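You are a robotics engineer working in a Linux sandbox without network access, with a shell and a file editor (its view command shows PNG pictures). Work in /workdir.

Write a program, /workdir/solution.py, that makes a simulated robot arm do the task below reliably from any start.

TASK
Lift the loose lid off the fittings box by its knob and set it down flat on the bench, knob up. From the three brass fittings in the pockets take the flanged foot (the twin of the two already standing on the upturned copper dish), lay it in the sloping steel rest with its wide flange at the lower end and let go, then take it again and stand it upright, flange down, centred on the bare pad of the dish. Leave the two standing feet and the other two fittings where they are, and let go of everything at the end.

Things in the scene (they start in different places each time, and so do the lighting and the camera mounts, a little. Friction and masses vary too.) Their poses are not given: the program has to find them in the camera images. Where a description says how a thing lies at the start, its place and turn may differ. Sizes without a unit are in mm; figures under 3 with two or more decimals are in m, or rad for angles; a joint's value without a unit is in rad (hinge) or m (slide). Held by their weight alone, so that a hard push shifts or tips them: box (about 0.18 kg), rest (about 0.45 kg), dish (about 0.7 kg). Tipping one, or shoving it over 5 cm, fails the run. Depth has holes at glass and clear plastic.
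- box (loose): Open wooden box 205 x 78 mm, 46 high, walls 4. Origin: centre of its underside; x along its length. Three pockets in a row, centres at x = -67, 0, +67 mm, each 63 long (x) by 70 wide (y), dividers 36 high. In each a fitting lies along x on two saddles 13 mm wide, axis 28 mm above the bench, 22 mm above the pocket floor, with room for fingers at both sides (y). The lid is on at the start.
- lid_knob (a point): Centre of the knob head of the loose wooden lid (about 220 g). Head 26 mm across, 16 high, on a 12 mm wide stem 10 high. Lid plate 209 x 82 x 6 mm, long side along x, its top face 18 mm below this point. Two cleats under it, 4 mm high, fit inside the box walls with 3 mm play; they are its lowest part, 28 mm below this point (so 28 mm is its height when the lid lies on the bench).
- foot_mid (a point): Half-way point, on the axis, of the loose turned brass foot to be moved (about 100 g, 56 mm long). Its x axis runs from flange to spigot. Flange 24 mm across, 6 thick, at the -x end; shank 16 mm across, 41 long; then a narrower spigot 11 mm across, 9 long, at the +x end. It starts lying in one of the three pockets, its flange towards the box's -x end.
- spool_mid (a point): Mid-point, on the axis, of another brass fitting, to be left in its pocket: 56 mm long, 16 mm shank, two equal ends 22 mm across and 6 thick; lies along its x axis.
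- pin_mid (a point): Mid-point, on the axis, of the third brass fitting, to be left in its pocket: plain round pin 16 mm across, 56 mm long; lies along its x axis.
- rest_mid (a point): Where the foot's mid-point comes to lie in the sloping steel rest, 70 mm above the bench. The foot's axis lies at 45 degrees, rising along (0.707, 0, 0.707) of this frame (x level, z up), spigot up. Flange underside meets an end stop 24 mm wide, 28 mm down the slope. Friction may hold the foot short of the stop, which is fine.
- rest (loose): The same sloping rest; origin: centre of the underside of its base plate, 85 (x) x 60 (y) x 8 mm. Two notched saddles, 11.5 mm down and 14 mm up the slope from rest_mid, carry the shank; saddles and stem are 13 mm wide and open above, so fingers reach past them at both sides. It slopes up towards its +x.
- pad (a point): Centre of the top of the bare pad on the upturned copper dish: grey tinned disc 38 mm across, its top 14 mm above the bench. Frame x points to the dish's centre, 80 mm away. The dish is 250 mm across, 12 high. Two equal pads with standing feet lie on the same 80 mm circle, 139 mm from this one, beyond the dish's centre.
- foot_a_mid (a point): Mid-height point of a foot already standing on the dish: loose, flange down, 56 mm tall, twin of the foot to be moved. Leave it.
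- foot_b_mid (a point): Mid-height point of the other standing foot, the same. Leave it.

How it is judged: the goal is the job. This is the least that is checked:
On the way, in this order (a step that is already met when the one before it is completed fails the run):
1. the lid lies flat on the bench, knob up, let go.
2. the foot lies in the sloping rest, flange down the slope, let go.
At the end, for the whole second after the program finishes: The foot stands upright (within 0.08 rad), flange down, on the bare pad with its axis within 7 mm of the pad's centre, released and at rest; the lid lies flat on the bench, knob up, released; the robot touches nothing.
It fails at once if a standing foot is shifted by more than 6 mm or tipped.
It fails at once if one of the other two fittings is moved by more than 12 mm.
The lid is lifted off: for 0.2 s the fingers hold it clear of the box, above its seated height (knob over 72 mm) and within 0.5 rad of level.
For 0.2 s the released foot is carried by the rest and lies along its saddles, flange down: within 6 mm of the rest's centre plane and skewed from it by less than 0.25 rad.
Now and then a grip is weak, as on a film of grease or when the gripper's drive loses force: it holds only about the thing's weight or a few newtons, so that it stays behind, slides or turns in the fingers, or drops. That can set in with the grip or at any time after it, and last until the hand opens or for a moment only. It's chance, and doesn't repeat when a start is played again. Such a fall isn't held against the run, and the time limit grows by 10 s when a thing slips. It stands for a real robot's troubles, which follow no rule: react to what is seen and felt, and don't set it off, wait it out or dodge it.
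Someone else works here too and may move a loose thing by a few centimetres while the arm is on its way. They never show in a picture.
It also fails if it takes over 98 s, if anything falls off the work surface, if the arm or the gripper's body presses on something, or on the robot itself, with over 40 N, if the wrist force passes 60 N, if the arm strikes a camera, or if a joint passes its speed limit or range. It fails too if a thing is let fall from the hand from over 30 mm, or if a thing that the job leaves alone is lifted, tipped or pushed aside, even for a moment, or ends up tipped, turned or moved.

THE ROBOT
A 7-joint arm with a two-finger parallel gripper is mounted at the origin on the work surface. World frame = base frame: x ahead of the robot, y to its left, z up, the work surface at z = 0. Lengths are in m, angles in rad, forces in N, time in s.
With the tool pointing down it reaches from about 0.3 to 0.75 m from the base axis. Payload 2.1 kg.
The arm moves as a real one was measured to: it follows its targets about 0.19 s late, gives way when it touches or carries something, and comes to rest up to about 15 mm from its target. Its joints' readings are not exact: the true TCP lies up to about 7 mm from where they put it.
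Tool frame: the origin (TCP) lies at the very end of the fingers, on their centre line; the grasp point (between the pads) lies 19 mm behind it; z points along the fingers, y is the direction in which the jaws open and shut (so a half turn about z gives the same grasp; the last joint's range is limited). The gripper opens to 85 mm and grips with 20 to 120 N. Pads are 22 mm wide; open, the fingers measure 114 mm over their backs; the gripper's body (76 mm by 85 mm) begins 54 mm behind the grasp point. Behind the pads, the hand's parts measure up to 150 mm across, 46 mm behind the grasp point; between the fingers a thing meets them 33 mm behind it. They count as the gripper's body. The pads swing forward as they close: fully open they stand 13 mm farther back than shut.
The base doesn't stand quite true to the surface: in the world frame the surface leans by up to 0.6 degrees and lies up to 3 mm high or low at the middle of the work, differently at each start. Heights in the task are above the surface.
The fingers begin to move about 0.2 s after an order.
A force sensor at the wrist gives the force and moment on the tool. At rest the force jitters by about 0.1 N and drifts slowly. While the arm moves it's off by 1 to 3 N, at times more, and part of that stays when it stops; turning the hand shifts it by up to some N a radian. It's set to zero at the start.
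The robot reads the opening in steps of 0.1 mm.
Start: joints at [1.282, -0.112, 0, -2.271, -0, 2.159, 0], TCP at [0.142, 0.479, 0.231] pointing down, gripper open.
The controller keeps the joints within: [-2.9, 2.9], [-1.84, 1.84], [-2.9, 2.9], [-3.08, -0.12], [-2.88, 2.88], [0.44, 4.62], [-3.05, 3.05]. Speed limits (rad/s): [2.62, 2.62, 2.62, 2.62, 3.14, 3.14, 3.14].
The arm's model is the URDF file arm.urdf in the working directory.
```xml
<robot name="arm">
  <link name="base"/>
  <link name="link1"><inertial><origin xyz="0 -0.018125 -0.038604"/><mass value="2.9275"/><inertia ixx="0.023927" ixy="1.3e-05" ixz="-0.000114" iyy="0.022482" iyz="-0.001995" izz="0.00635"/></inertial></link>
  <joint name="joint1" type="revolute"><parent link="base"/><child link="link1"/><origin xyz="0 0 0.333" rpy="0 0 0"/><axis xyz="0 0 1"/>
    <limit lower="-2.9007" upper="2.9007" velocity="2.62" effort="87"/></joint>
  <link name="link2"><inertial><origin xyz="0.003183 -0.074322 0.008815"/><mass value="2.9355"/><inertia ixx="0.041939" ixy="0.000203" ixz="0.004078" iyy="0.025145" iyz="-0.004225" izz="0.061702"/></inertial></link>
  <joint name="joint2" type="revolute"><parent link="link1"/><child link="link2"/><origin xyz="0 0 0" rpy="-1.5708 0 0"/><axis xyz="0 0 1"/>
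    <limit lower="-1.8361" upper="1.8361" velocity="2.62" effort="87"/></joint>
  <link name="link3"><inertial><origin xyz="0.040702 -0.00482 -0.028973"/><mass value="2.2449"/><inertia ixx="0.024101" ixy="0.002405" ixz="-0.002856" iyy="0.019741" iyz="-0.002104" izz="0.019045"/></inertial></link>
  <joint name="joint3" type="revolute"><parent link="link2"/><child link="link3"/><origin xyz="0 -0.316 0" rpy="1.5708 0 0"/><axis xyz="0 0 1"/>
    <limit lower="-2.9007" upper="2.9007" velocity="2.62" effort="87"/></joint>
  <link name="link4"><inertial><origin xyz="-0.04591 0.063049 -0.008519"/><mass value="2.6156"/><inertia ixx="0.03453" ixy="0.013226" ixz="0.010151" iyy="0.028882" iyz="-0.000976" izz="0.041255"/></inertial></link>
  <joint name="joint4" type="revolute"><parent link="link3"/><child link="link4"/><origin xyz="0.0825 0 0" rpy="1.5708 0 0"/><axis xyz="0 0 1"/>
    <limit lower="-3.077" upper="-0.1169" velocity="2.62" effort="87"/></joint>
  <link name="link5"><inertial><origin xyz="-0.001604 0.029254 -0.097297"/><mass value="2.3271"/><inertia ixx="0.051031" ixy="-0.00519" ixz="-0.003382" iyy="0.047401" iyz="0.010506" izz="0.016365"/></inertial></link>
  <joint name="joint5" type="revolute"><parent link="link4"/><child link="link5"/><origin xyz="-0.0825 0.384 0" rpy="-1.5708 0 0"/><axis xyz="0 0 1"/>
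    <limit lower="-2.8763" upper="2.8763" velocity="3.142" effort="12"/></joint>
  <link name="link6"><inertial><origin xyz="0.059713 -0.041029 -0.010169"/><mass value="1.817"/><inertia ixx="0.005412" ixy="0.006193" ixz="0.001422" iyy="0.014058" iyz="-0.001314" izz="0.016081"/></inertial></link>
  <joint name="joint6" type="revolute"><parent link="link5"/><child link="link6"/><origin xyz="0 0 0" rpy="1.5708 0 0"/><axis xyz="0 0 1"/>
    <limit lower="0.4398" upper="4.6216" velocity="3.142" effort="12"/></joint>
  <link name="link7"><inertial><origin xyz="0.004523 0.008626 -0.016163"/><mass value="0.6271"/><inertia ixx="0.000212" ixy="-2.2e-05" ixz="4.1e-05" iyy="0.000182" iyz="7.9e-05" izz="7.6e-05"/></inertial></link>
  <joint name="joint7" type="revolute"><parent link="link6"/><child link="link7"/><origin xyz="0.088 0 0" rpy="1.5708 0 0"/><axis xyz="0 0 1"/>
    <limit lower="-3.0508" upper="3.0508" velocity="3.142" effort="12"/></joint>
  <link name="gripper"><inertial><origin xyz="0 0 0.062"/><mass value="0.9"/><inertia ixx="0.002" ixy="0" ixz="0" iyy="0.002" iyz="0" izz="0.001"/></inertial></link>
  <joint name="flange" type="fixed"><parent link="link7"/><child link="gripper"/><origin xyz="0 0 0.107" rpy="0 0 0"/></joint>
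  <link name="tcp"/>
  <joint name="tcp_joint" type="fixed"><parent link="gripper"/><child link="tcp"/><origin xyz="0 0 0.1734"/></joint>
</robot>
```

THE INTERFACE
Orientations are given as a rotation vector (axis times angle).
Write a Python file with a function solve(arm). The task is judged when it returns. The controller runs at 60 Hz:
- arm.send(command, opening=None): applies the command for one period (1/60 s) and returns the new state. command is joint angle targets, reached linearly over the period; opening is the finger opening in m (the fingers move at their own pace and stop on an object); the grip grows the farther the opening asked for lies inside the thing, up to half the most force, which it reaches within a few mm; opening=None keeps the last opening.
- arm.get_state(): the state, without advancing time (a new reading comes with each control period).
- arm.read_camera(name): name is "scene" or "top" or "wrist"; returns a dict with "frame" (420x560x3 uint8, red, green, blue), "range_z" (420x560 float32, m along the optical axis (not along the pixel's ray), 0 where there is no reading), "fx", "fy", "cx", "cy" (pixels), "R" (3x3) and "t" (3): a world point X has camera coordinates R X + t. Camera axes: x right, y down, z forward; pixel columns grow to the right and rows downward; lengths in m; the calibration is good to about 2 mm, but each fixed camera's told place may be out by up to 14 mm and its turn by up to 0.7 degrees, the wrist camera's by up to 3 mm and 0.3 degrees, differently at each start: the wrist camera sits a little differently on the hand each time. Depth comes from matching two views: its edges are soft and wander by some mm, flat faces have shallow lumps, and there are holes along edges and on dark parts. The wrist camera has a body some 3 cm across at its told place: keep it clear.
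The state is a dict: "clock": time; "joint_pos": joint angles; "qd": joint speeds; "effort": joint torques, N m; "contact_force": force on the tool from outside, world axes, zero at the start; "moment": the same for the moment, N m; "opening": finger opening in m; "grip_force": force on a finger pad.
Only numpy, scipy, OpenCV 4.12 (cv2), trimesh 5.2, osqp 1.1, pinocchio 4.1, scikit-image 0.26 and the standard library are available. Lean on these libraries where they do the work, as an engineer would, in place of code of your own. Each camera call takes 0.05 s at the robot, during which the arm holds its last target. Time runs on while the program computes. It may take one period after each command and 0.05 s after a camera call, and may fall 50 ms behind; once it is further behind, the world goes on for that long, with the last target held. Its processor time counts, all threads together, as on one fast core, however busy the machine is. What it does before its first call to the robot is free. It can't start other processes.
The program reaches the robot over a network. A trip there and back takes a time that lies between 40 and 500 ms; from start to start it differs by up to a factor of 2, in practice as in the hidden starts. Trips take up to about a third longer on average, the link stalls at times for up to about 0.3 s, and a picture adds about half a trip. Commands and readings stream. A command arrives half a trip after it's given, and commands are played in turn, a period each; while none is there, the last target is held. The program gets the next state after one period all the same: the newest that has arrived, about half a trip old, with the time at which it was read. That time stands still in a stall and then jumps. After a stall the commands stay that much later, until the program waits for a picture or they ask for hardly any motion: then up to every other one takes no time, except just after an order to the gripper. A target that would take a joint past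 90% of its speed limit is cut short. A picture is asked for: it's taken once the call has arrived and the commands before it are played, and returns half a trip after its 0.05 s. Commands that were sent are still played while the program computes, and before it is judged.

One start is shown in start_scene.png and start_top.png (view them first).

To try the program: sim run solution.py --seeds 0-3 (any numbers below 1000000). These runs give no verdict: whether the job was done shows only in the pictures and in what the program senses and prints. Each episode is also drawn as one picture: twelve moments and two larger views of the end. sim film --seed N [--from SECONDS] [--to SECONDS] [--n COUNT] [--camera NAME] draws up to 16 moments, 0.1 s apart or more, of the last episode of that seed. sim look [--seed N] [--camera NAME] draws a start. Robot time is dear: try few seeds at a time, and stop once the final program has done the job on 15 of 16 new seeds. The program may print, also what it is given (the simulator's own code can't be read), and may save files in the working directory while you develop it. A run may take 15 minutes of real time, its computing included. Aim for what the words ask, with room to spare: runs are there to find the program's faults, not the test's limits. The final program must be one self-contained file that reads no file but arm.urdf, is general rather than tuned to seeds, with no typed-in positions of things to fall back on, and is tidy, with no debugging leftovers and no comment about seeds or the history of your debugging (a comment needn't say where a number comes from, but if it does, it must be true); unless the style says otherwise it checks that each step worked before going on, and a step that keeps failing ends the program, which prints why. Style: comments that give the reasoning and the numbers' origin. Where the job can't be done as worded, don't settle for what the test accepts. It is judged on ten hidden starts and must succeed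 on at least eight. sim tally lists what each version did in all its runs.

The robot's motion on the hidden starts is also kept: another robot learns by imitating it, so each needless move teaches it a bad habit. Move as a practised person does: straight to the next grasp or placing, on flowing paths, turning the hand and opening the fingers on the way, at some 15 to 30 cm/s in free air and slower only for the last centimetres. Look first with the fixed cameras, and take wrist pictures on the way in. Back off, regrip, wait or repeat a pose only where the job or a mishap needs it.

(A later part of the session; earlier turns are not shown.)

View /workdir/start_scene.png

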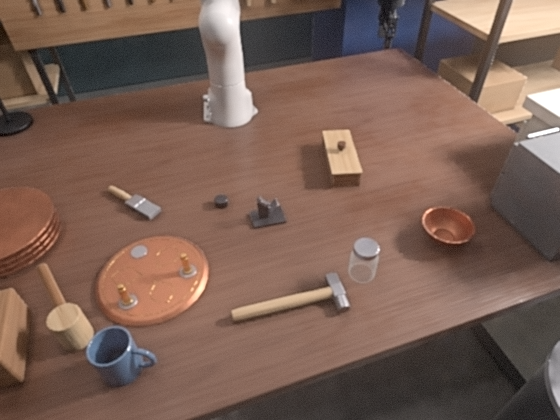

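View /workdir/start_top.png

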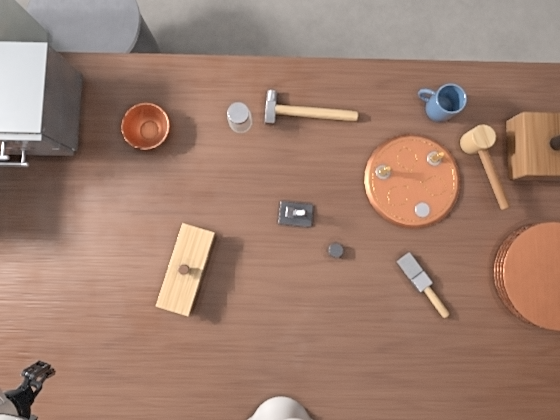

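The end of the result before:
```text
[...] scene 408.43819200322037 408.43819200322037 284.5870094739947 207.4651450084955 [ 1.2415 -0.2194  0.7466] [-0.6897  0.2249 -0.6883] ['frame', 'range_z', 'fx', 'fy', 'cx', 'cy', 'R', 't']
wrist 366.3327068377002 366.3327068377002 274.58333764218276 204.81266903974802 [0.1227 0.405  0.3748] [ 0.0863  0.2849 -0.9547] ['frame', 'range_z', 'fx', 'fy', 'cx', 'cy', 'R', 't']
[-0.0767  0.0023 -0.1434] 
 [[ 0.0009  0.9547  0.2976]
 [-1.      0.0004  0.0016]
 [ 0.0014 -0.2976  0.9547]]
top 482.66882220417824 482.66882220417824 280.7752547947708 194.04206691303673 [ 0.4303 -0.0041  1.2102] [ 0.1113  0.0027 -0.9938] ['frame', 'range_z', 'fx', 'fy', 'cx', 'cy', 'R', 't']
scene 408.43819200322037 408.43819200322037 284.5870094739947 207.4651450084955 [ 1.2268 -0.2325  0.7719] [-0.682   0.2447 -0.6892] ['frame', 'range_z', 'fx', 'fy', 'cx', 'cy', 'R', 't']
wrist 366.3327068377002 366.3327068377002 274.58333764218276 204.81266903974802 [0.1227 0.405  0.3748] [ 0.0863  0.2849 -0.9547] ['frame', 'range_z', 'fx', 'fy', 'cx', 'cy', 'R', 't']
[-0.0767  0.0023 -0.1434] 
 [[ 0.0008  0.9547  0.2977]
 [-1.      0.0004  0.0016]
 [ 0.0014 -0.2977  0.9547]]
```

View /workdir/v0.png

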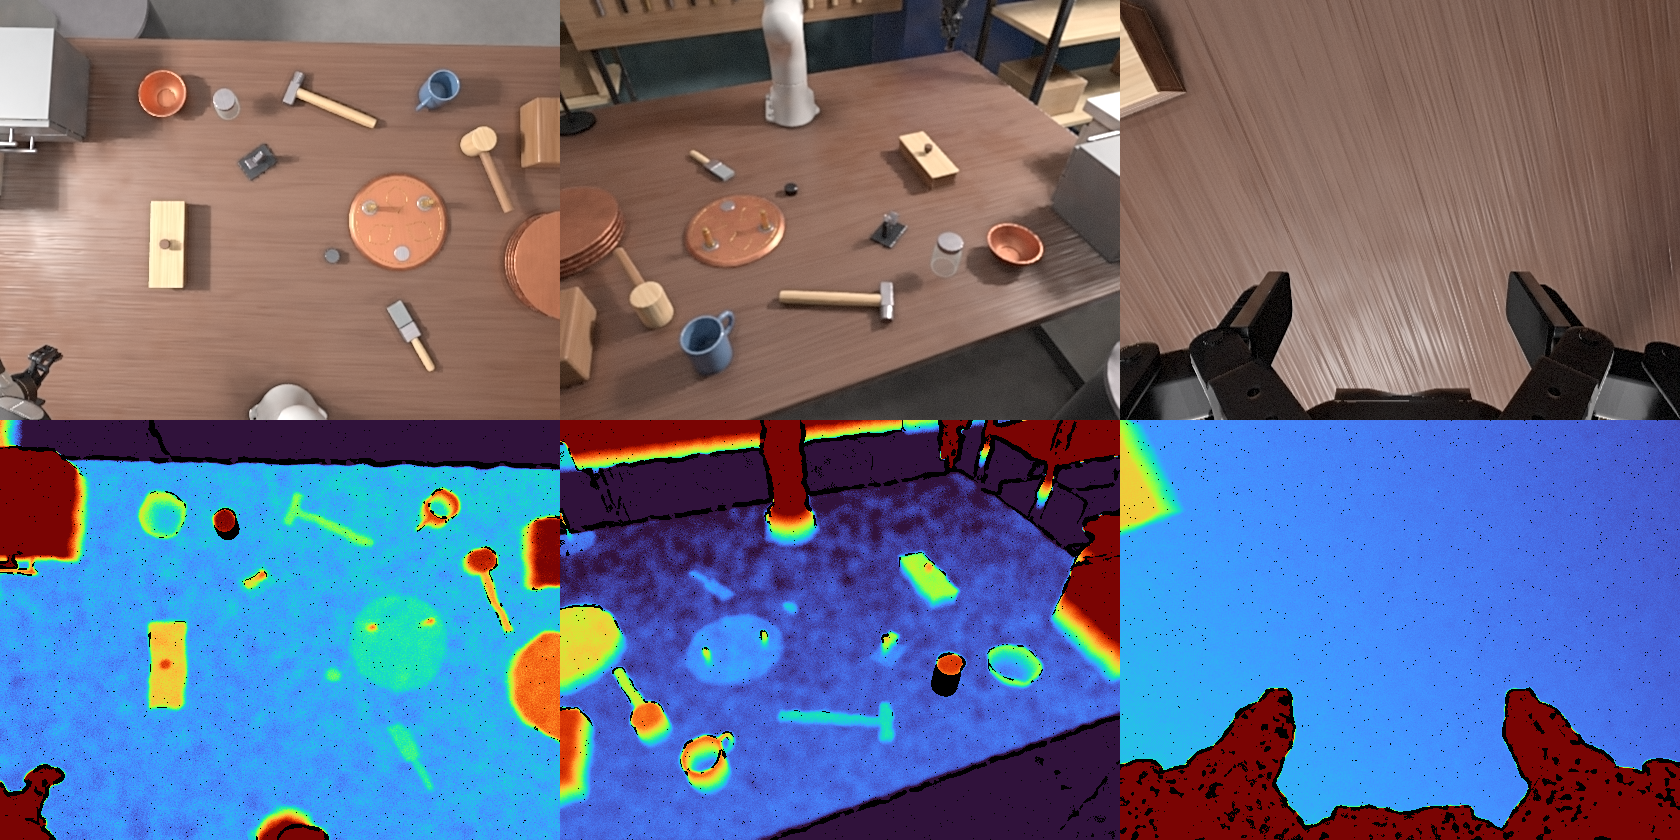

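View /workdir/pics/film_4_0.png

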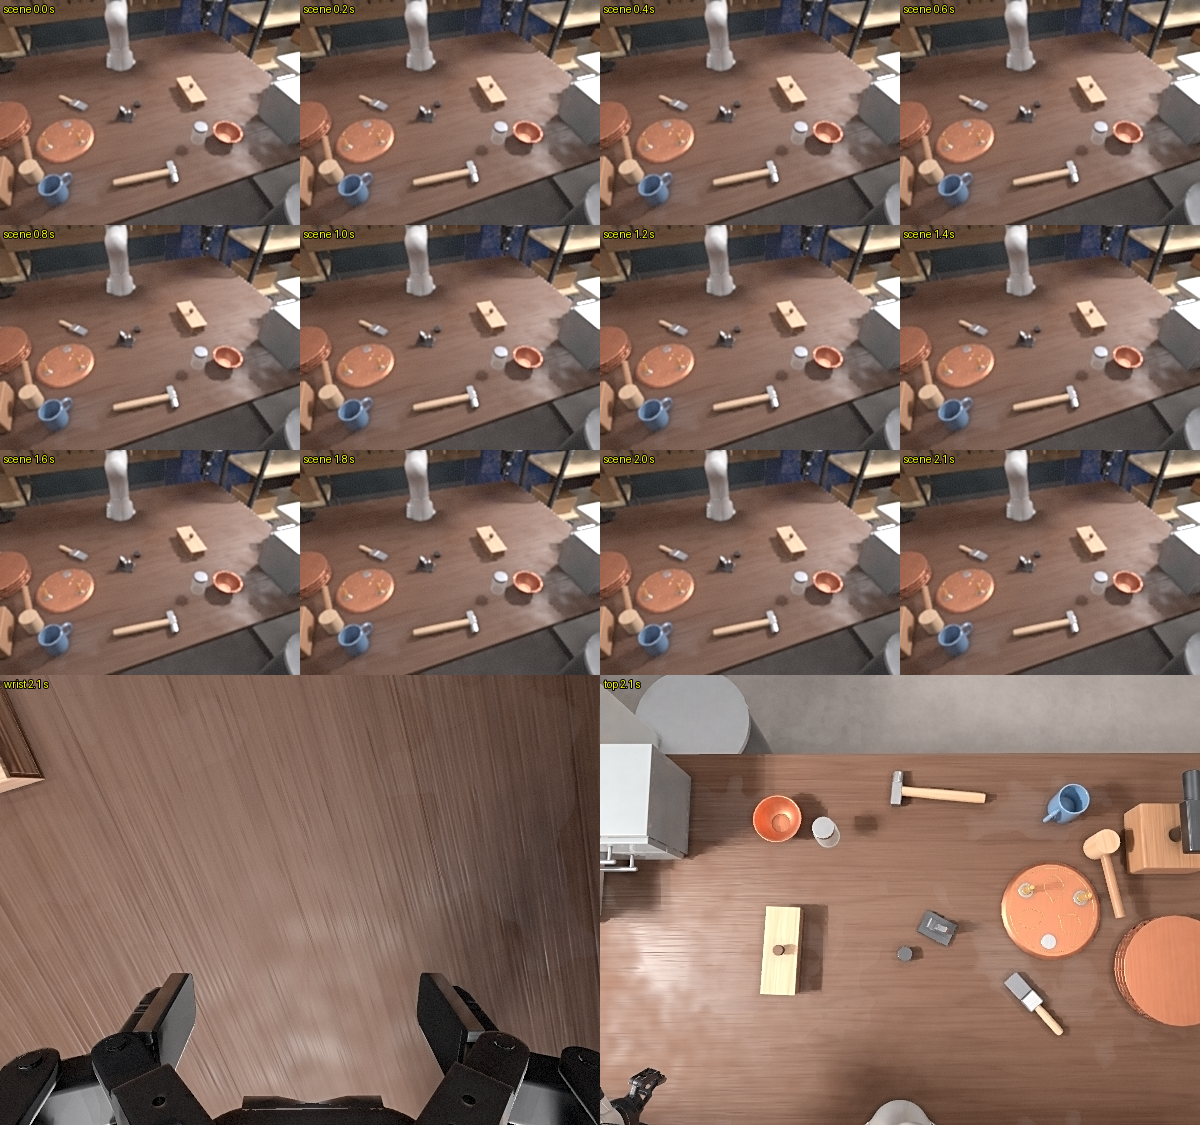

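```bash
cd /workdir; cat > t2.py <<'E'
import pickle,numpy as np,cv2
np.set_printoptions(precision=4,suppress=True)
def cloud(c):
    v,u=np.mgrid[:420,:560];z=c['range_z']
    P=np.stack([(u-c['cx'])/c['fx']*z,(v-c['cy'])/c['fy']*z,z],-1)
    return (P-c['t'])@c['R']
rows=[]
for n in range(4):
    d=pickle.load(open(f'data/g{n}.pkl','rb'));o=[]
    for k in ('top','scene'):
        c=d[k];P=cloud(c);ok=(c['range_z']>0)&(P[...,0]>.15)&(P[...,0]<.8)&(abs(P[...,1])<.5)
        Q=P[ok];A=np.c_[Q[:,:2],np.ones(len(Q))];w=np.array([0,0,np.median(Q[:,2])])
        for th in(.02,.01,.005,.004):
            i=abs(A@w-Q[:,2])<th;w=np.linalg.lstsq(A[i],Q[i,2],rcond=None)[0]
        print(k,w,(A@w-Q[:,2])[i].std())
        H=P[...,2]-P[...,:2]@w[:2]-w[2]
        m=ok&(H>.03)&(abs(P[...,1])<.15)&(P[...,0]>.35)&(P[...,0]<.68)&(c['frame'].astype(int).max(-1)-c['frame'].min(-1)<25)
        v,u=np.nonzero(m);u=int(np.median(u));v=int(np.median(v))
        h=cv2.applyColorMap(np.clip((H+.005)/.09*255,0,255).astype('u1'),cv2.COLORMAP_TURBO);h[c['range_z']==0]=0
        for im in(c['frame'][...,::-1],h): o.append(cv2.resize(im[v-30:v+30,u-30:u+30],None,fx=5,fy=5,interpolation=cv2.INTER_CUBIC))
    rows.append(np.hstack(o))
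cv2.imwrite('m.png',np.vstack(rows))
E
python3 t2.py
```

View /workdir/m.png

```text
top [ 0.0076 -0.0058  0.0035] 0.0020456489567533187
scene [ 0.0124 -0.0011 -0.0156] 0.0018489288719904483
top [-0.012   0.0088  0.0048] 0.002037855683111459
scene [-0.0079  0.0033 -0.0034] 0.0018109747180835016
top [0.0063 0.0091 0.0091] 0.0020521239479501345
scene [ 0.0018  0.0163 -0.0101] 0.0018560324369581503
top [-0.0033  0.0078  0.01  ] 0.0020255910983406813
scene [-0.0083  0.0141  0.0204] 0.001822513301331425
```

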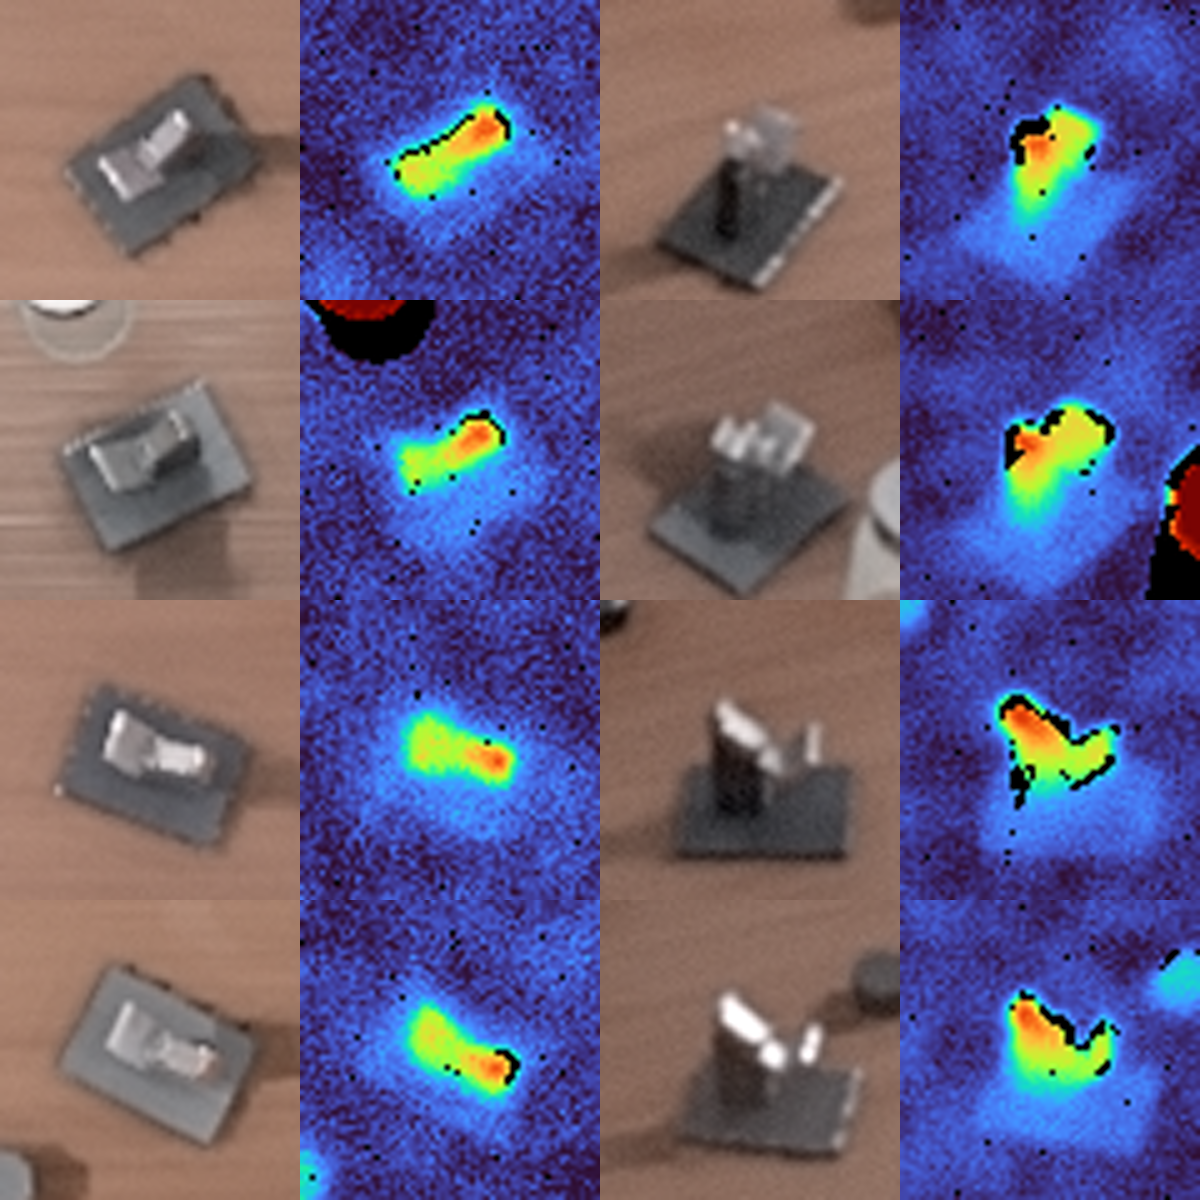

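```bash
cd /workdir; cat > base.py <<'E'
import numpy as np,cv2,pinocchio as pin,pickle,os,time
from scipy.spatial.transform import Rotation as Rot
np.set_printoptions(precision=4,suppress=True,linewidth=160)
M=pin.buildModelFromUrdf('arm.urdf');D=M.createData();F=M.getFrameId('tcp')
def fk(q):
    pin.framesForwardKinematics(M,D,np.asarray(q));T=D.oMf[F];return T.translation.copy(),T.rotation.copy()
def ik(p,R,q,n=3):
    q=q.copy()
    for _ in range(n):
        p0,R0=fk(q);e=np.r_[p-p0,pin.log3(R@R0.T)]
        J=pin.computeFrameJacobian(M,D,q,F,pin.LOCAL_WORLD_ALIGNED)
        Ji=J.T@np.linalg.inv(J@J.T+1e-5*np.eye(6))
        g=np.zeros(7);g[2]=-.01*q[2]
        q+=Ji@e+g-Ji@(J@g)
    return q
def rot(yaw,pitch=0):
    return Rot.from_euler('ZYX',[yaw,-pitch,np.pi]).as_matrix()
def cloud(c):
    v,u=np.mgrid[:420,:560];z=c['range_z']
    P=np.stack([(u-c['cx'])/c['fx']*z,(v-c['cy'])/c['fy']*z,z],-1)
    return (P-c['t'])@c['R']
def level(c):
    P=cloud(c);ok=(c['range_z']>0)&(P[...,0]>.15)&(P[...,0]<.8)&(abs(P[...,1])<.55)&(abs(P[...,2])<.04)
    Q=P[ok][::17];A=np.c_[Q[:,:2],np.ones(len(Q))];w=np.array([0,0,np.median(Q[:,2])])
    for th in(.02,.01,.005,.004):
        i=abs(A@w-Q[:,2])<th;w=np.linalg.lstsq(A[i],Q[i,2],rcond=None)[0]
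    H=P[...,2]-P[...,:2]@w[:2]-w[2];H[c['range_z']==0]=np.nan
    return P,H,w
def survey(c):
    P,H,w=level(c);out={}
    ok=(P[...,0]>.2)&(P[...,0]<.8)&(abs(P[...,1])<.5)
    n,L,st,_=cv2.connectedComponentsWithStats(cv2.morphologyEx((ok&(H>.03)).astype('u1'),cv2.MORPH_CLOSE,np.ones((3,3))))
    for i in range(1,n):
        m=(L==i)&(H>.03)
        if m.sum()<20: continue
        (x,y),(a,b),an=cv2.minAreaRect(P[m][:,:2].astype('f4'));an=np.radians(an)
        if a<b:a,b,an=b,a,an+np.pi/2
        if abs(a-.21)<.02 and abs(b-.085)<.02: out['box']=np.array([x,y,(an+np.pi/2)%np.pi-np.pi/2])
        if .04<a<.075 and b<.04 and abs(y)<.15 and H[m].max()>.06:
            if np.cov(P[m][:,:2]@[np.cos(an),np.sin(an)],H[m])[0,1]<0:an+=np.pi
            out['rest']=np.array([x,y,(an+np.pi)%(2*np.pi)-np.pi])
    f=c['frame'].astype(int)
    m=ok&(H>.007)&(H<.024)&(f[...,0]-f[...,2]<25)&(P[...,1]<-.12)&(f[...,0]>110)
    n,L,st,_=cv2.connectedComponentsWithStats(m.astype('u1'))
    cop=ok&(H>.007)&(H<.02)&(f[...,0]-f[...,2]>70)
    dt=cv2.blur(cop.astype('f4'),(70,70));v,u=np.unravel_index(dt.argmax(),dt.shape);ce=P[v,u,:2]
    b=max((st[i,4],i) for i in range(1,n) if np.linalg.norm(P[L==i][:,:2].mean(0)-ce)<.11)[1]
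    out['pad']=P[L==b][:,:2].mean(0);out['dish']=ce
    return out
class Rec:
    def __init__(s,arm): s.arm=arm;s.log=[];s.pics=[];s.tag=''
    def get_state(s): return s.arm.get_state()
    def send(s,q,opening=None):
        st=s.arm.send(q,opening);s.log.append((np.array(q),opening,st));return st
    def read_camera(s,n):
        c=s.arm.read_camera(n);s.pics.append(dict(c,name=n,i=len(s.log),state=s.arm.get_state(),tag=s.tag));return c
E
cat > ex1.py <<'E'
import sys;sys.path.insert(0,'/workdir')
from base import *
def solve(arm):
    a=Rec(arm)
    try: run(a)
    finally: pickle.dump((a.log,a.pics),open(f'data/e{int(time.time()*1000)%100000000}.pkl','wb'))
def run(a):
    S=survey(a.read_camera('top'));print(S)
    q=np.array(a.get_state()['joint_pos']);p,R=fk(q)
    x=np.r_[p,np.arctan2(R[1,0],R[0,0]),0];op=.085
    def go(t,T,hold=0,o=None):
        nonlocal q,x,op
        t=np.array(t,float);n=int(T*60)
        if o is not None: op=o
        for i in range(1,n+1+int(hold*60)):
            s=min(1,i/n);s=s**3*(10-15*s+6*s*s);y=x+(t-x)*s
            q=ik(y[:3],rot(y[3],y[4]),q);st=a.send(q,op)
        x=t;pm,Rm=fk(st['joint_pos']);print('%.1f'%st['clock'],'err',(pm-t[:3])*1000,pin.log3(Rm@rot(t[3],t[4]).T),st['contact_force'],st['opening'],st['grip_force'])
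        return pm
    def pic(): a.read_camera('wrist');return a.pics[-1]
    a.read_camera('wrist')
    bx,by,an=S['box']
    go([bx,by,.14,an,0],1.8);pic();go(x,.1,.8);c=pic()
    P,H,w=level(c);m=(H>.064)&(H<.09)&(np.hypot(P[...,0]-bx,P[...,1]-by)<.05);k=P[m].mean(0);print(k,w)
    t=np.array([k[0],k[1],.095,an,0]);pm=go(t,.8,.6,.05);pic()
    want=t[:3].copy();t[:3]+=want-pm;t[2]-=.04;want[2]-=.037
    pm=go(t,.8,.6);pic();t[:3]+=want-pm
    go(t,.3,.4);go(t,.1,1.,0.);pic()
    t[2]+=.04;go(t,.8,.3);pic()
    t[1]+=.13;go(t,1,.2);t[2]-=.07;go(t,.8,.3)
    f0=a.get_state()['contact_force'][2]
    for i in range(150):
        x[2]-=.015/60;q=ik(x[:3],rot(x[3],x[4]),q);st=a.send(q)
        if st['contact_force'][2]>f0+6:break
    go(x,.1,.4);go(x,.1,.7,.06);pic();t=x.copy();t[2]=.1;go(t,.7);pic()
    go([bx,by,.13,an,0],1,.4,.03);pic();a.read_camera('top')
    for d in(-.067,0,.067):
        go([bx+d*np.cos(an),by+d*np.sin(an),.075,an,0],.8,.3);pic()
    go([bx,by,.16,an,0],.6)
    rx,ry,ra=S['rest']
    go([rx,ry,.16,ra,0],1.8,.3,.085);pic()
    for ph,d in((0,.045),(.6,.06),(-.5,.06)):
        go([rx-d*np.sin(ph)*np.cos(ra),ry-d*np.sin(ph)*np.sin(ra),.075+d*np.cos(ph),ra,ph],1.2,.5);pic()
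    go([rx,ry,.17,ra,0],.8)
    px,py=S['pad'];go([px,py,.15,ra,0],1.5,.3,.016);pic();go([px,py,.08,ra,0],.8,.5);pic()
E
python3 -c "
from base import *
for n in range(4): print(survey(pickle.load(open(f'data/g{n}.pkl','rb'))['top']))
print(rot(0,.5))"
```

```text
{'rest': array([ 0.6225,  0.0861, -0.9473]), 'box': array([0.405 , 0.2967, 0.0399]), 'pad': array([ 0.3981, -0.2841]), 'dish': array([ 0.4821, -0.2658])}
{'box': array([ 0.5662,  0.282 , -0.0731]), 'rest': array([ 0.6409,  0.0956, -1.2683]), 'pad': array([ 0.4766, -0.3633]), 'dish': array([ 0.5268, -0.3327])}
{'box': array([ 0.6144,  0.3219, -0.1253]), 'rest': array([ 0.5796, -0.0705, -1.9425]), 'pad': array([ 0.6222, -0.3029]), 'dish': array([ 0.7023, -0.3106])}
{'box': array([ 0.4409,  0.2897, -0.06  ]), 'rest': array([ 0.49  , -0.0913, -2.1882]), 'pad': array([ 0.4543, -0.367 ]), 'dish': array([ 0.544 , -0.3706])}
[[ 0.8776 -0.      0.4794]
 [ 0.     -1.     -0.    ]
 [ 0.4794  0.     -0.8776]]
```

```bash
cd /workdir; sim run ex1.py --seeds 0; ls data; cat > show.py <<'E'
import sys
from base import *
log,pics=pickle.load(open(sys.argv[1],'rb'))
idx=[int(a) for a in sys.argv[3:]] or range(len(pics))
o=[]
for i in idx:
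    c=pics[i];im=c['frame'][...,::-1].copy();cv2.putText(im,f"{i} {c['tag']} {c['state']['clock']:.1f}",(5,20),0,.6,(0,255,0),2);o.append(im)
    if sys.argv[2]=='d':
        P=cloud(c);h=cv2.applyColorMap(np.clip((P[...,2]+.01)/.11*255,0,255).astype('u1'),cv2.COLORMAP_TURBO);h[c['range_z']==0]=0;o.append(h)
while len(o)%4:o.append(o[0]*0)
cv2.imwrite('m.png',np.vstack([np.hstack(o[i:i+4]) for i in range(0,len(o),4)]))
E
python3 show.py data/e*.pkl c
```

View /workdir/m.png

```text
seed 0: ran (35.72 s, 0.1 s of it while the program computed)
  peaks (forces smoothed over 0.04 s; joint_speed as a share of its limit): {'wrist_N': 7.2, 'joint_speed': 0.71}
  printed:
    {'box': array([ 0.4409,  0.2897, -0.06  ]), 'rest': array([ 0.49  , -0.0913, -2.1882]), 'pad': array([ 0.4543, -0.367 ]), 'dish': array([ 0.544 , -0.3706])}
    2.1 err [-13.2755  -6.6096   3.08  ] [-0.0144  0.0039  0.0641] [ 6.3843 -7.1144 -0.8114] 0.084958 0.0
    3.1 err [-5.5283 -5.8023 -0.5015] [-0.0116  0.0072  0.0146] [ 5.7847 -6.4068 -0.4732] 0.084958 0.0
    [0.4356 0.2836 0.086 ] [ 0.0141 -0.0032  0.0044]
    4.7 err [-1.639  -2.6516 -0.7433] [-0.0126  0.0116  0.0104] [ 5.3702 -6.2331 -0.5641] 0.049969 0.0
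    6.2 err [-3.0249 -3.5     1.3632] [-0.0107  0.0101  0.0124] [ 5.1033 -6.2974  0.2238] 0.049969 0.32777349930256605
    7.1 err [-4.4075 -4.336   0.4711] [-0.01    0.0105  0.0119] [ 5.5081 -6.3073  0.1874] 0.049969 0.31734038289869204
    8.2 err [-1.6405 -0.9695  3.2532] [-0.0039  0.003   0.0121] [ 5.3265 -5.7797  2.0404] 0.024075 59.004604135552654
    9.4 err [ 0.5687 -0.2593 -8.7848] [ 0.0004 -0.0015  0.0103] [ 5.5937 -6.2024 -1.9959] 0.024075 58.90947188710925
    10.8 err [-8.5603 -2.8493 -4.6733] [0.0145 0.0059 0.009 ] [ 5.2025 -5.9714 -3.2416] 0.024075 58.906506162675214
    11.9 err [-8.5656 -7.0071 -6.6521] [-0.0053  0.0251  0.0028] [ 5.8024 -6.6703 -1.888 ] 0.024075 59.84799260739237
    13.7 err [-5.5438 -4.7793 11.0647] [-0.0023  0.0155  0.0041] [ 4.1203 -7.1668  5.7618] 0.024075 60.769950442481786
    14.5 err [-4.5684 -6.3782  6.1726] [-0.0041  0.0149  0.0019] [ 5.0656 -7.3797  2.9247] 0.060027 1.5870641986839473
    15.3 err [  3.1323   2.6548 -40.0545] [0.0069 0.002  0.0049] [ 6.299  -7.0677 -1.4644] 0.060027 0.0
    16.9 err [ 2.3492 -0.2036 -3.0382] [-0.0144  0.0104 -0.0175] [ 5.8291 -6.6116 -0.1748] 0.02996 0.0
    18.4 err [ 0.5955 -0.6475 -7.0741] [-0.014   0.0207  0.011 ] [ 5.9021 -6.2742 -0.1282] 0.02996 0.0
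    19.6 err [-3.2681 -2.4155 -0.0781] [ 0.0028 -0.0113 -0.0166] [ 5.477  -5.3805  0.0232] 0.02996 0.0
    20.9 err [-3.1503 -3.3474 -0.408 ] [-0.0017 -0.013  -0.0155] [ 5.6034 -6.7288 -0.1974] 0.02996 0.0
    21.6 err [ 40.3183   3.5797 -47.0259] [-0.0029  0.0037  0.0055] [ 5.4202 -3.7943 -0.5076] 0.02996 0.0
    23.8 err [-7.7689  0.5971 -0.6706] [0.0061 0.0089 0.0173] [ -5.0393 -12.2666  -0.0018] 0.084958 0.0
    25.6 err [-2.966  -0.1571  0.5484] [-0.0004  0.0179  0.0123] [ -4.6302 -12.643    0.0163] 0.084958 0.0
    27.5 err [-3.9673  4.0647 -3.8468] [ 0.0265 -0.0011  0.0054] [ -4.0515 -11.8123   3.753 ] 0.084958 0.0
    29.5 err [ -0.9194 -10.2676  -8.7633] [-0.014   0.0285 -0.0193] [ -5.1731 -10.5468  -3.4498] 0.084958 0.0
    30.7 err [-14.7725 -17.5227 -34.0301] [ 0.2403 -0.1388  0.0135] [ -6.668  -13.0757  -2.1308] 0.084958 0.0
    32.5 err [-7.2679  1.6965 -1.7212] [-0.0187  0.0021 -0.0163] [ -4.7069 -12.4998  -0.2572] 0.01605 0.0
    34.1 err [-3.2464  3.0641 -3.4686] [ 0.0053  0.0194 -0.0097] [ -4.8434 -12.5846   0.014 ] 0.01605 0.0
seed 0 drawn, picture: /workdir/pics/film_5_0.png
1 run
e24658523.pkl
g0.pkl
g1.pkl
g2.pkl
g3.pkl
```

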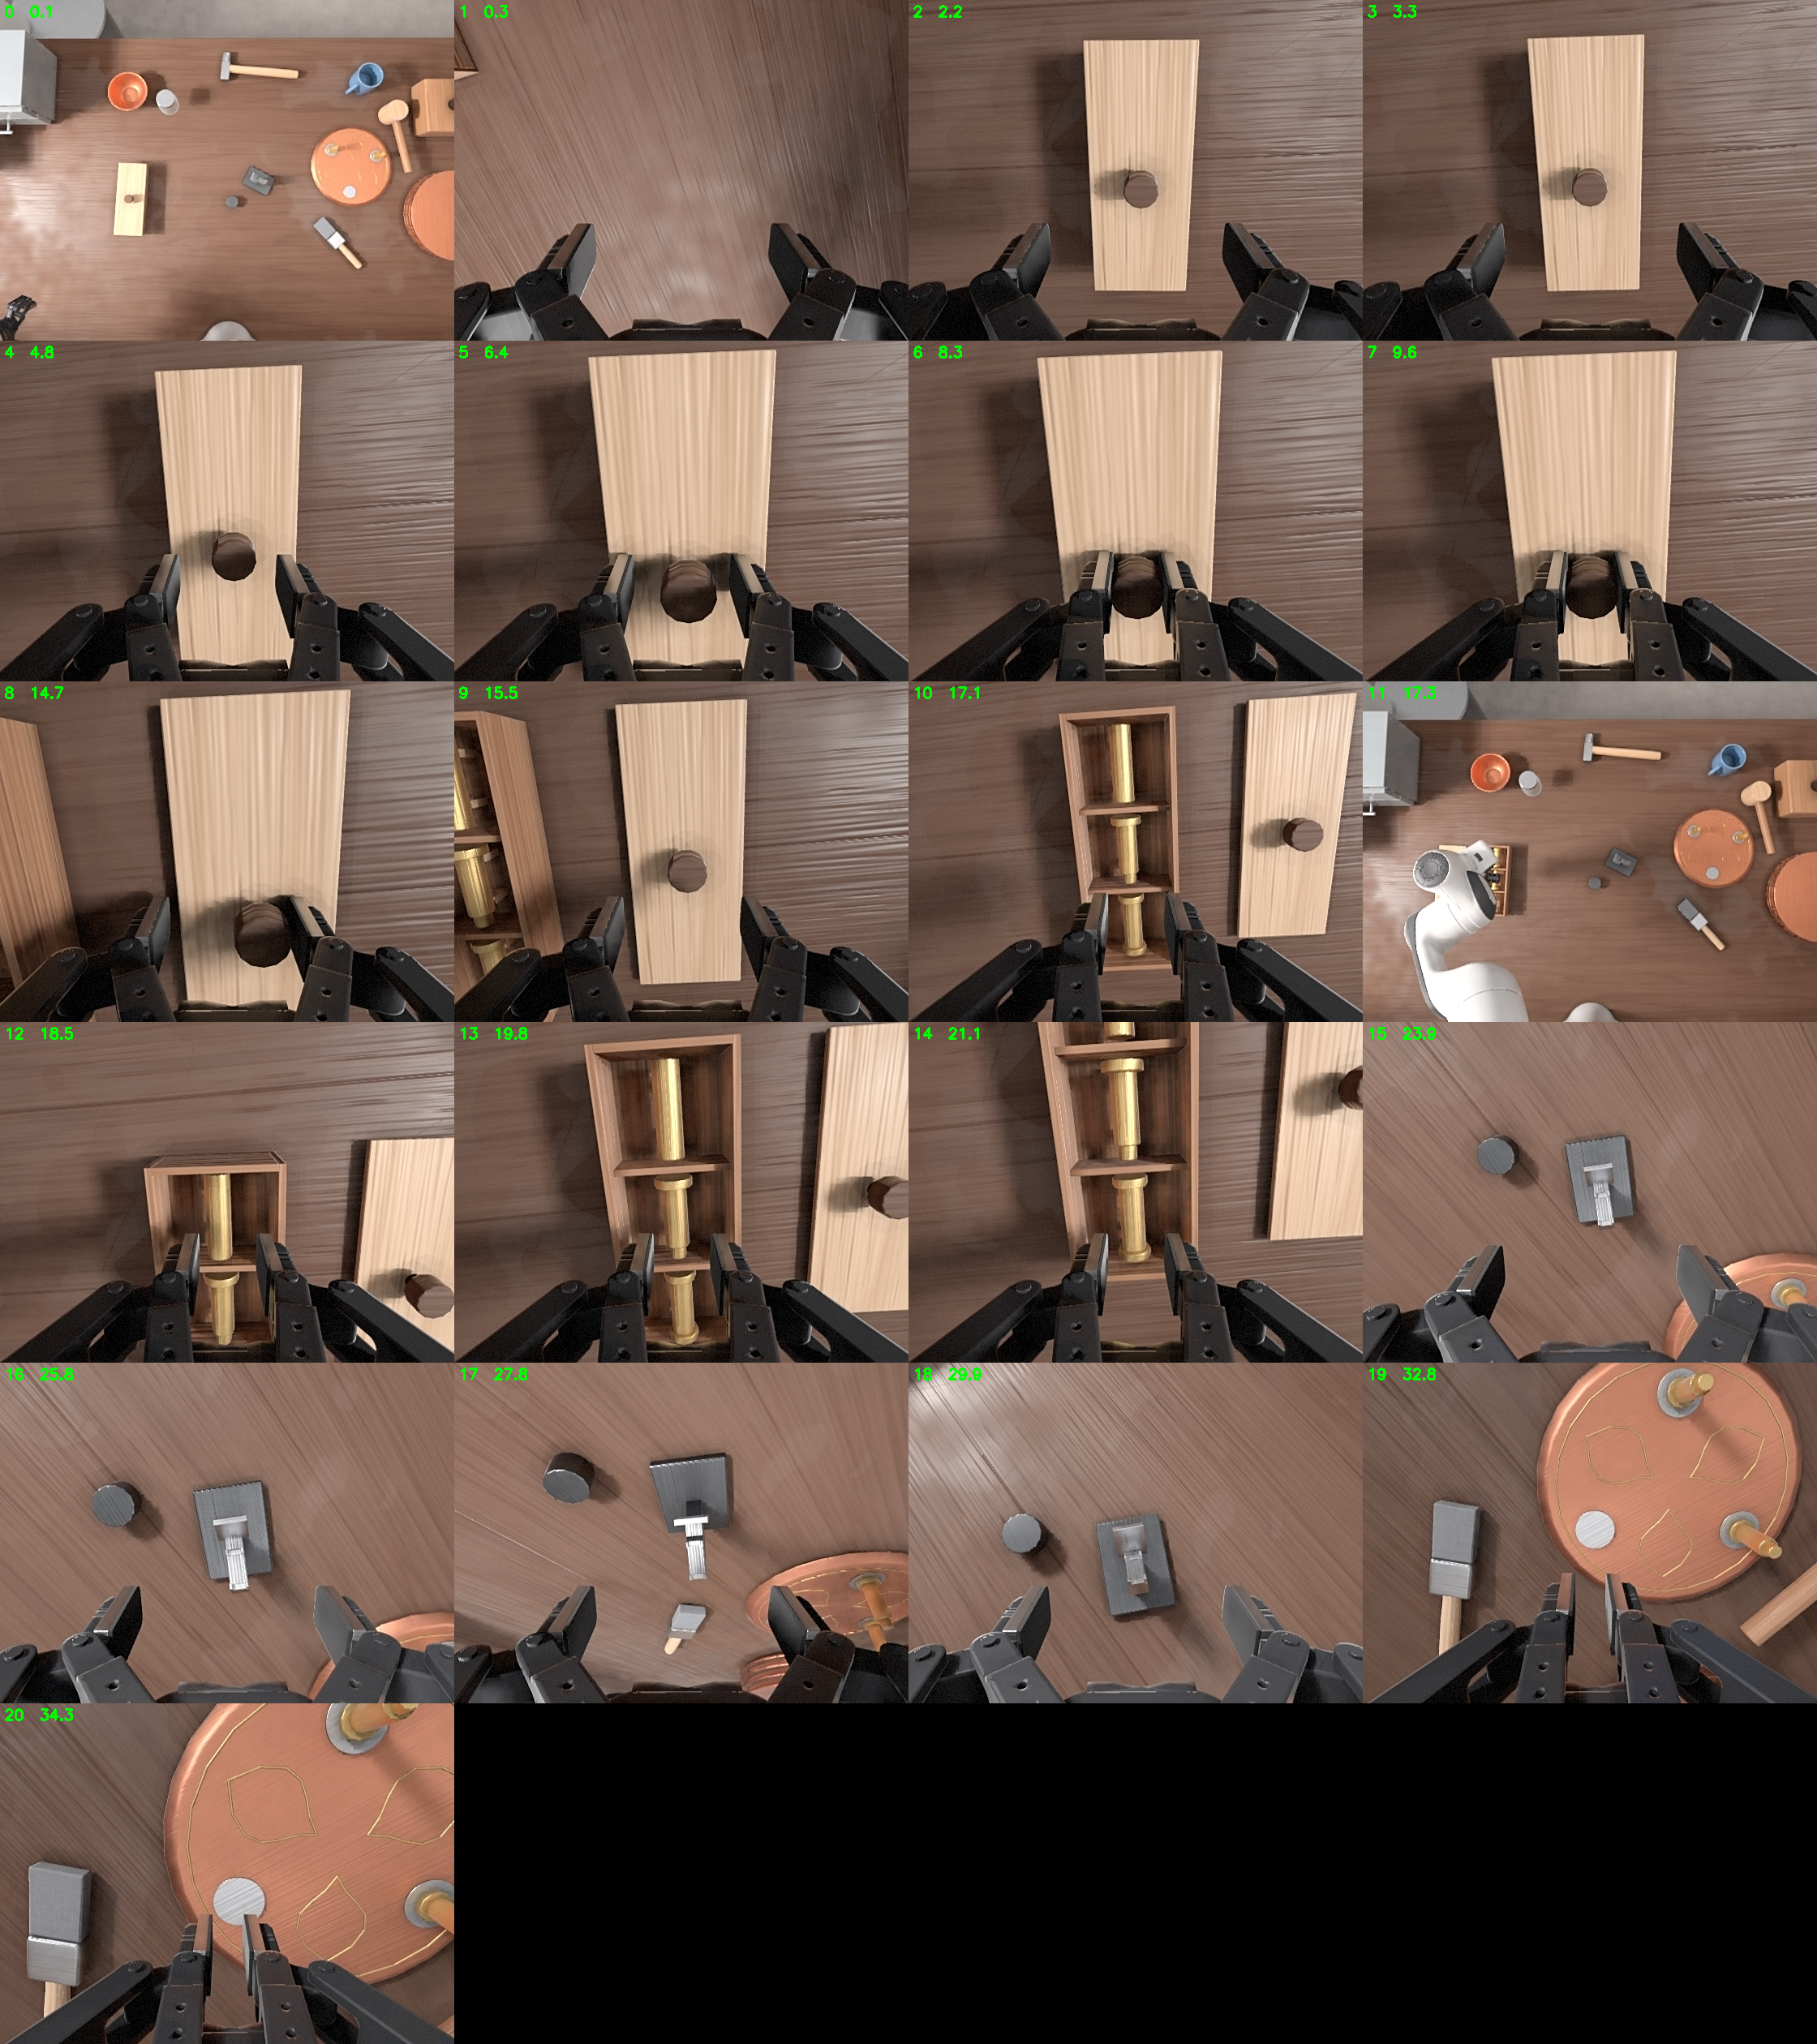

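```bash
cd /workdir; cat > plot.py <<'E'
import numpy as np,cv2
def plot(rows,fn='m.png',W=1800,Hh=200,xr=None):
    ims=[]
    for title,ser,*yr in rows:
        im=np.full((Hh,W,3),255,'u1')
        x0,x1=xr or (min(s[0].min() for s in ser),max(s[0].max() for s in ser))
        y0,y1=yr[0] if yr else (min(s[1].min() for s in ser),max(s[1].max() for s in ser)+1e-9)
        for t in range(int(x0),int(x1)+1):
            u=int((t-x0)/(x1-x0)*W);cv2.line(im,(u,0),(u,Hh),(225,)*3);cv2.putText(im,str(t),(u,Hh-3),0,.35,(0,0,0))
        v=int(Hh-(0-y0)/(y1-y0)*Hh);cv2.line(im,(0,v),(W,v),(150,)*3)
        for (x,y),c in zip(ser,[(0,0,220),(0,150,0),(220,0,0),(0,0,0),(200,0,200)]):
            cv2.polylines(im,[np.c_[(x-x0)/(x1-x0)*W,np.clip(Hh-(y-y0)/(y1-y0)*Hh,-5,Hh+5)].astype('i4')],False,c)
        cv2.putText(im,f'{title} [{y0:.3g},{y1:.3g}]',(5,14),0,.5,(0,0,0));im[0]=0;ims.append(im)
    cv2.imwrite(fn,np.vstack(ims))
E
cat > t3.py <<'E'
from base import *;from plot import plot
import glob
log,pics=pickle.load(open(glob.glob('data/e*.pkl')[0],'rb'))
C=np.array([l[0] for l in log]);t=np.array([l[2]['clock'] for l in log]);Q=np.array([l[2]['joint_pos'] for l in log]);V=np.array([l[2]['qd'] for l in log])
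Cd=np.r_[C[:1].repeat(6,0),C[:-6]]
plot([(f'j{j+1}',[(t,Cd[:,j]-Q[:,j]),(t,V[:,j]*.17)],(-.05,.05)) for j in range(7)]+[('F',[(t,np.array([l[2]['contact_force'][k] for l in log])) for k in range(3)])],Hh=220)
for j in range(7):
  best=[]
  for d in range(0,14):
    Cd=np.r_[C[:1].repeat(d,0),C[:len(C)-d]];e=Cd[:,j]-Q[:,j]
    m=(abs(V[:,j])>.02)&((t<7)|(t>16))
    A=np.c_[V[:,j],np.sign(V[:,j]),np.gradient(V[:,j])*60,np.ones(len(t))][m];w=np.linalg.lstsq(A,e[m],rcond=None)[0];best.append(((A@w-e[m]).std(),d,w))
  print(j,min(best,key=lambda b:b[0]),best[6])
E
python3 t3.py
```

View /workdir/m.png

```text
0 (np.float64(0.02187754435234017), 13, array([ 0.0596,  0.0096,  0.0037, -0.0062])) (np.float64(0.023571984776205663), 6, array([ 0.1627,  0.0099,  0.0107, -0.0089]))
1 (np.float64(0.024293368308828358), 13, array([ 0.1694,  0.0107,  0.0026, -0.0086])) (np.float64(0.02898189540729482), 6, array([ 0.2412,  0.018 ,  0.0172, -0.01  ]))
2 (np.float64(0.011308302746665205), 13, array([0.0915, 0.0045, 0.0139, 0.0071])) (np.float64(0.013619937018250296), 6, array([0.1416, 0.0099, 0.022 , 0.0061]))
3 (np.float64(0.02964353621176308), 13, array([ 0.2098,  0.0052, -0.001 , -0.0002])) (np.float64(0.035599558823455814), 6, array([ 0.3016,  0.0097,  0.0127, -0.0007]))
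4 (np.float64(0.08751748104369192), 13, array([0.1885, 0.0356, 0.015 , 0.0429])) (np.float64(0.14154577571819535), 6, array([0.1896, 0.1126, 0.0241, 0.066 ]))
5 (np.float64(0.034264613372495055), 13, array([ 0.1215,  0.0113, -0.0034,  0.0037])) (np.float64(0.037172502524014515), 6, array([0.2369, 0.0074, 0.0018, 0.0049]))
6 (np.float64(0.07736325784504022), 13, array([ 0.1882,  0.0058,  0.0152, -0.0392])) (np.float64(0.10806847963866259), 6, array([ 0.237 ,  0.0382,  0.0253, -0.039 ]))
```

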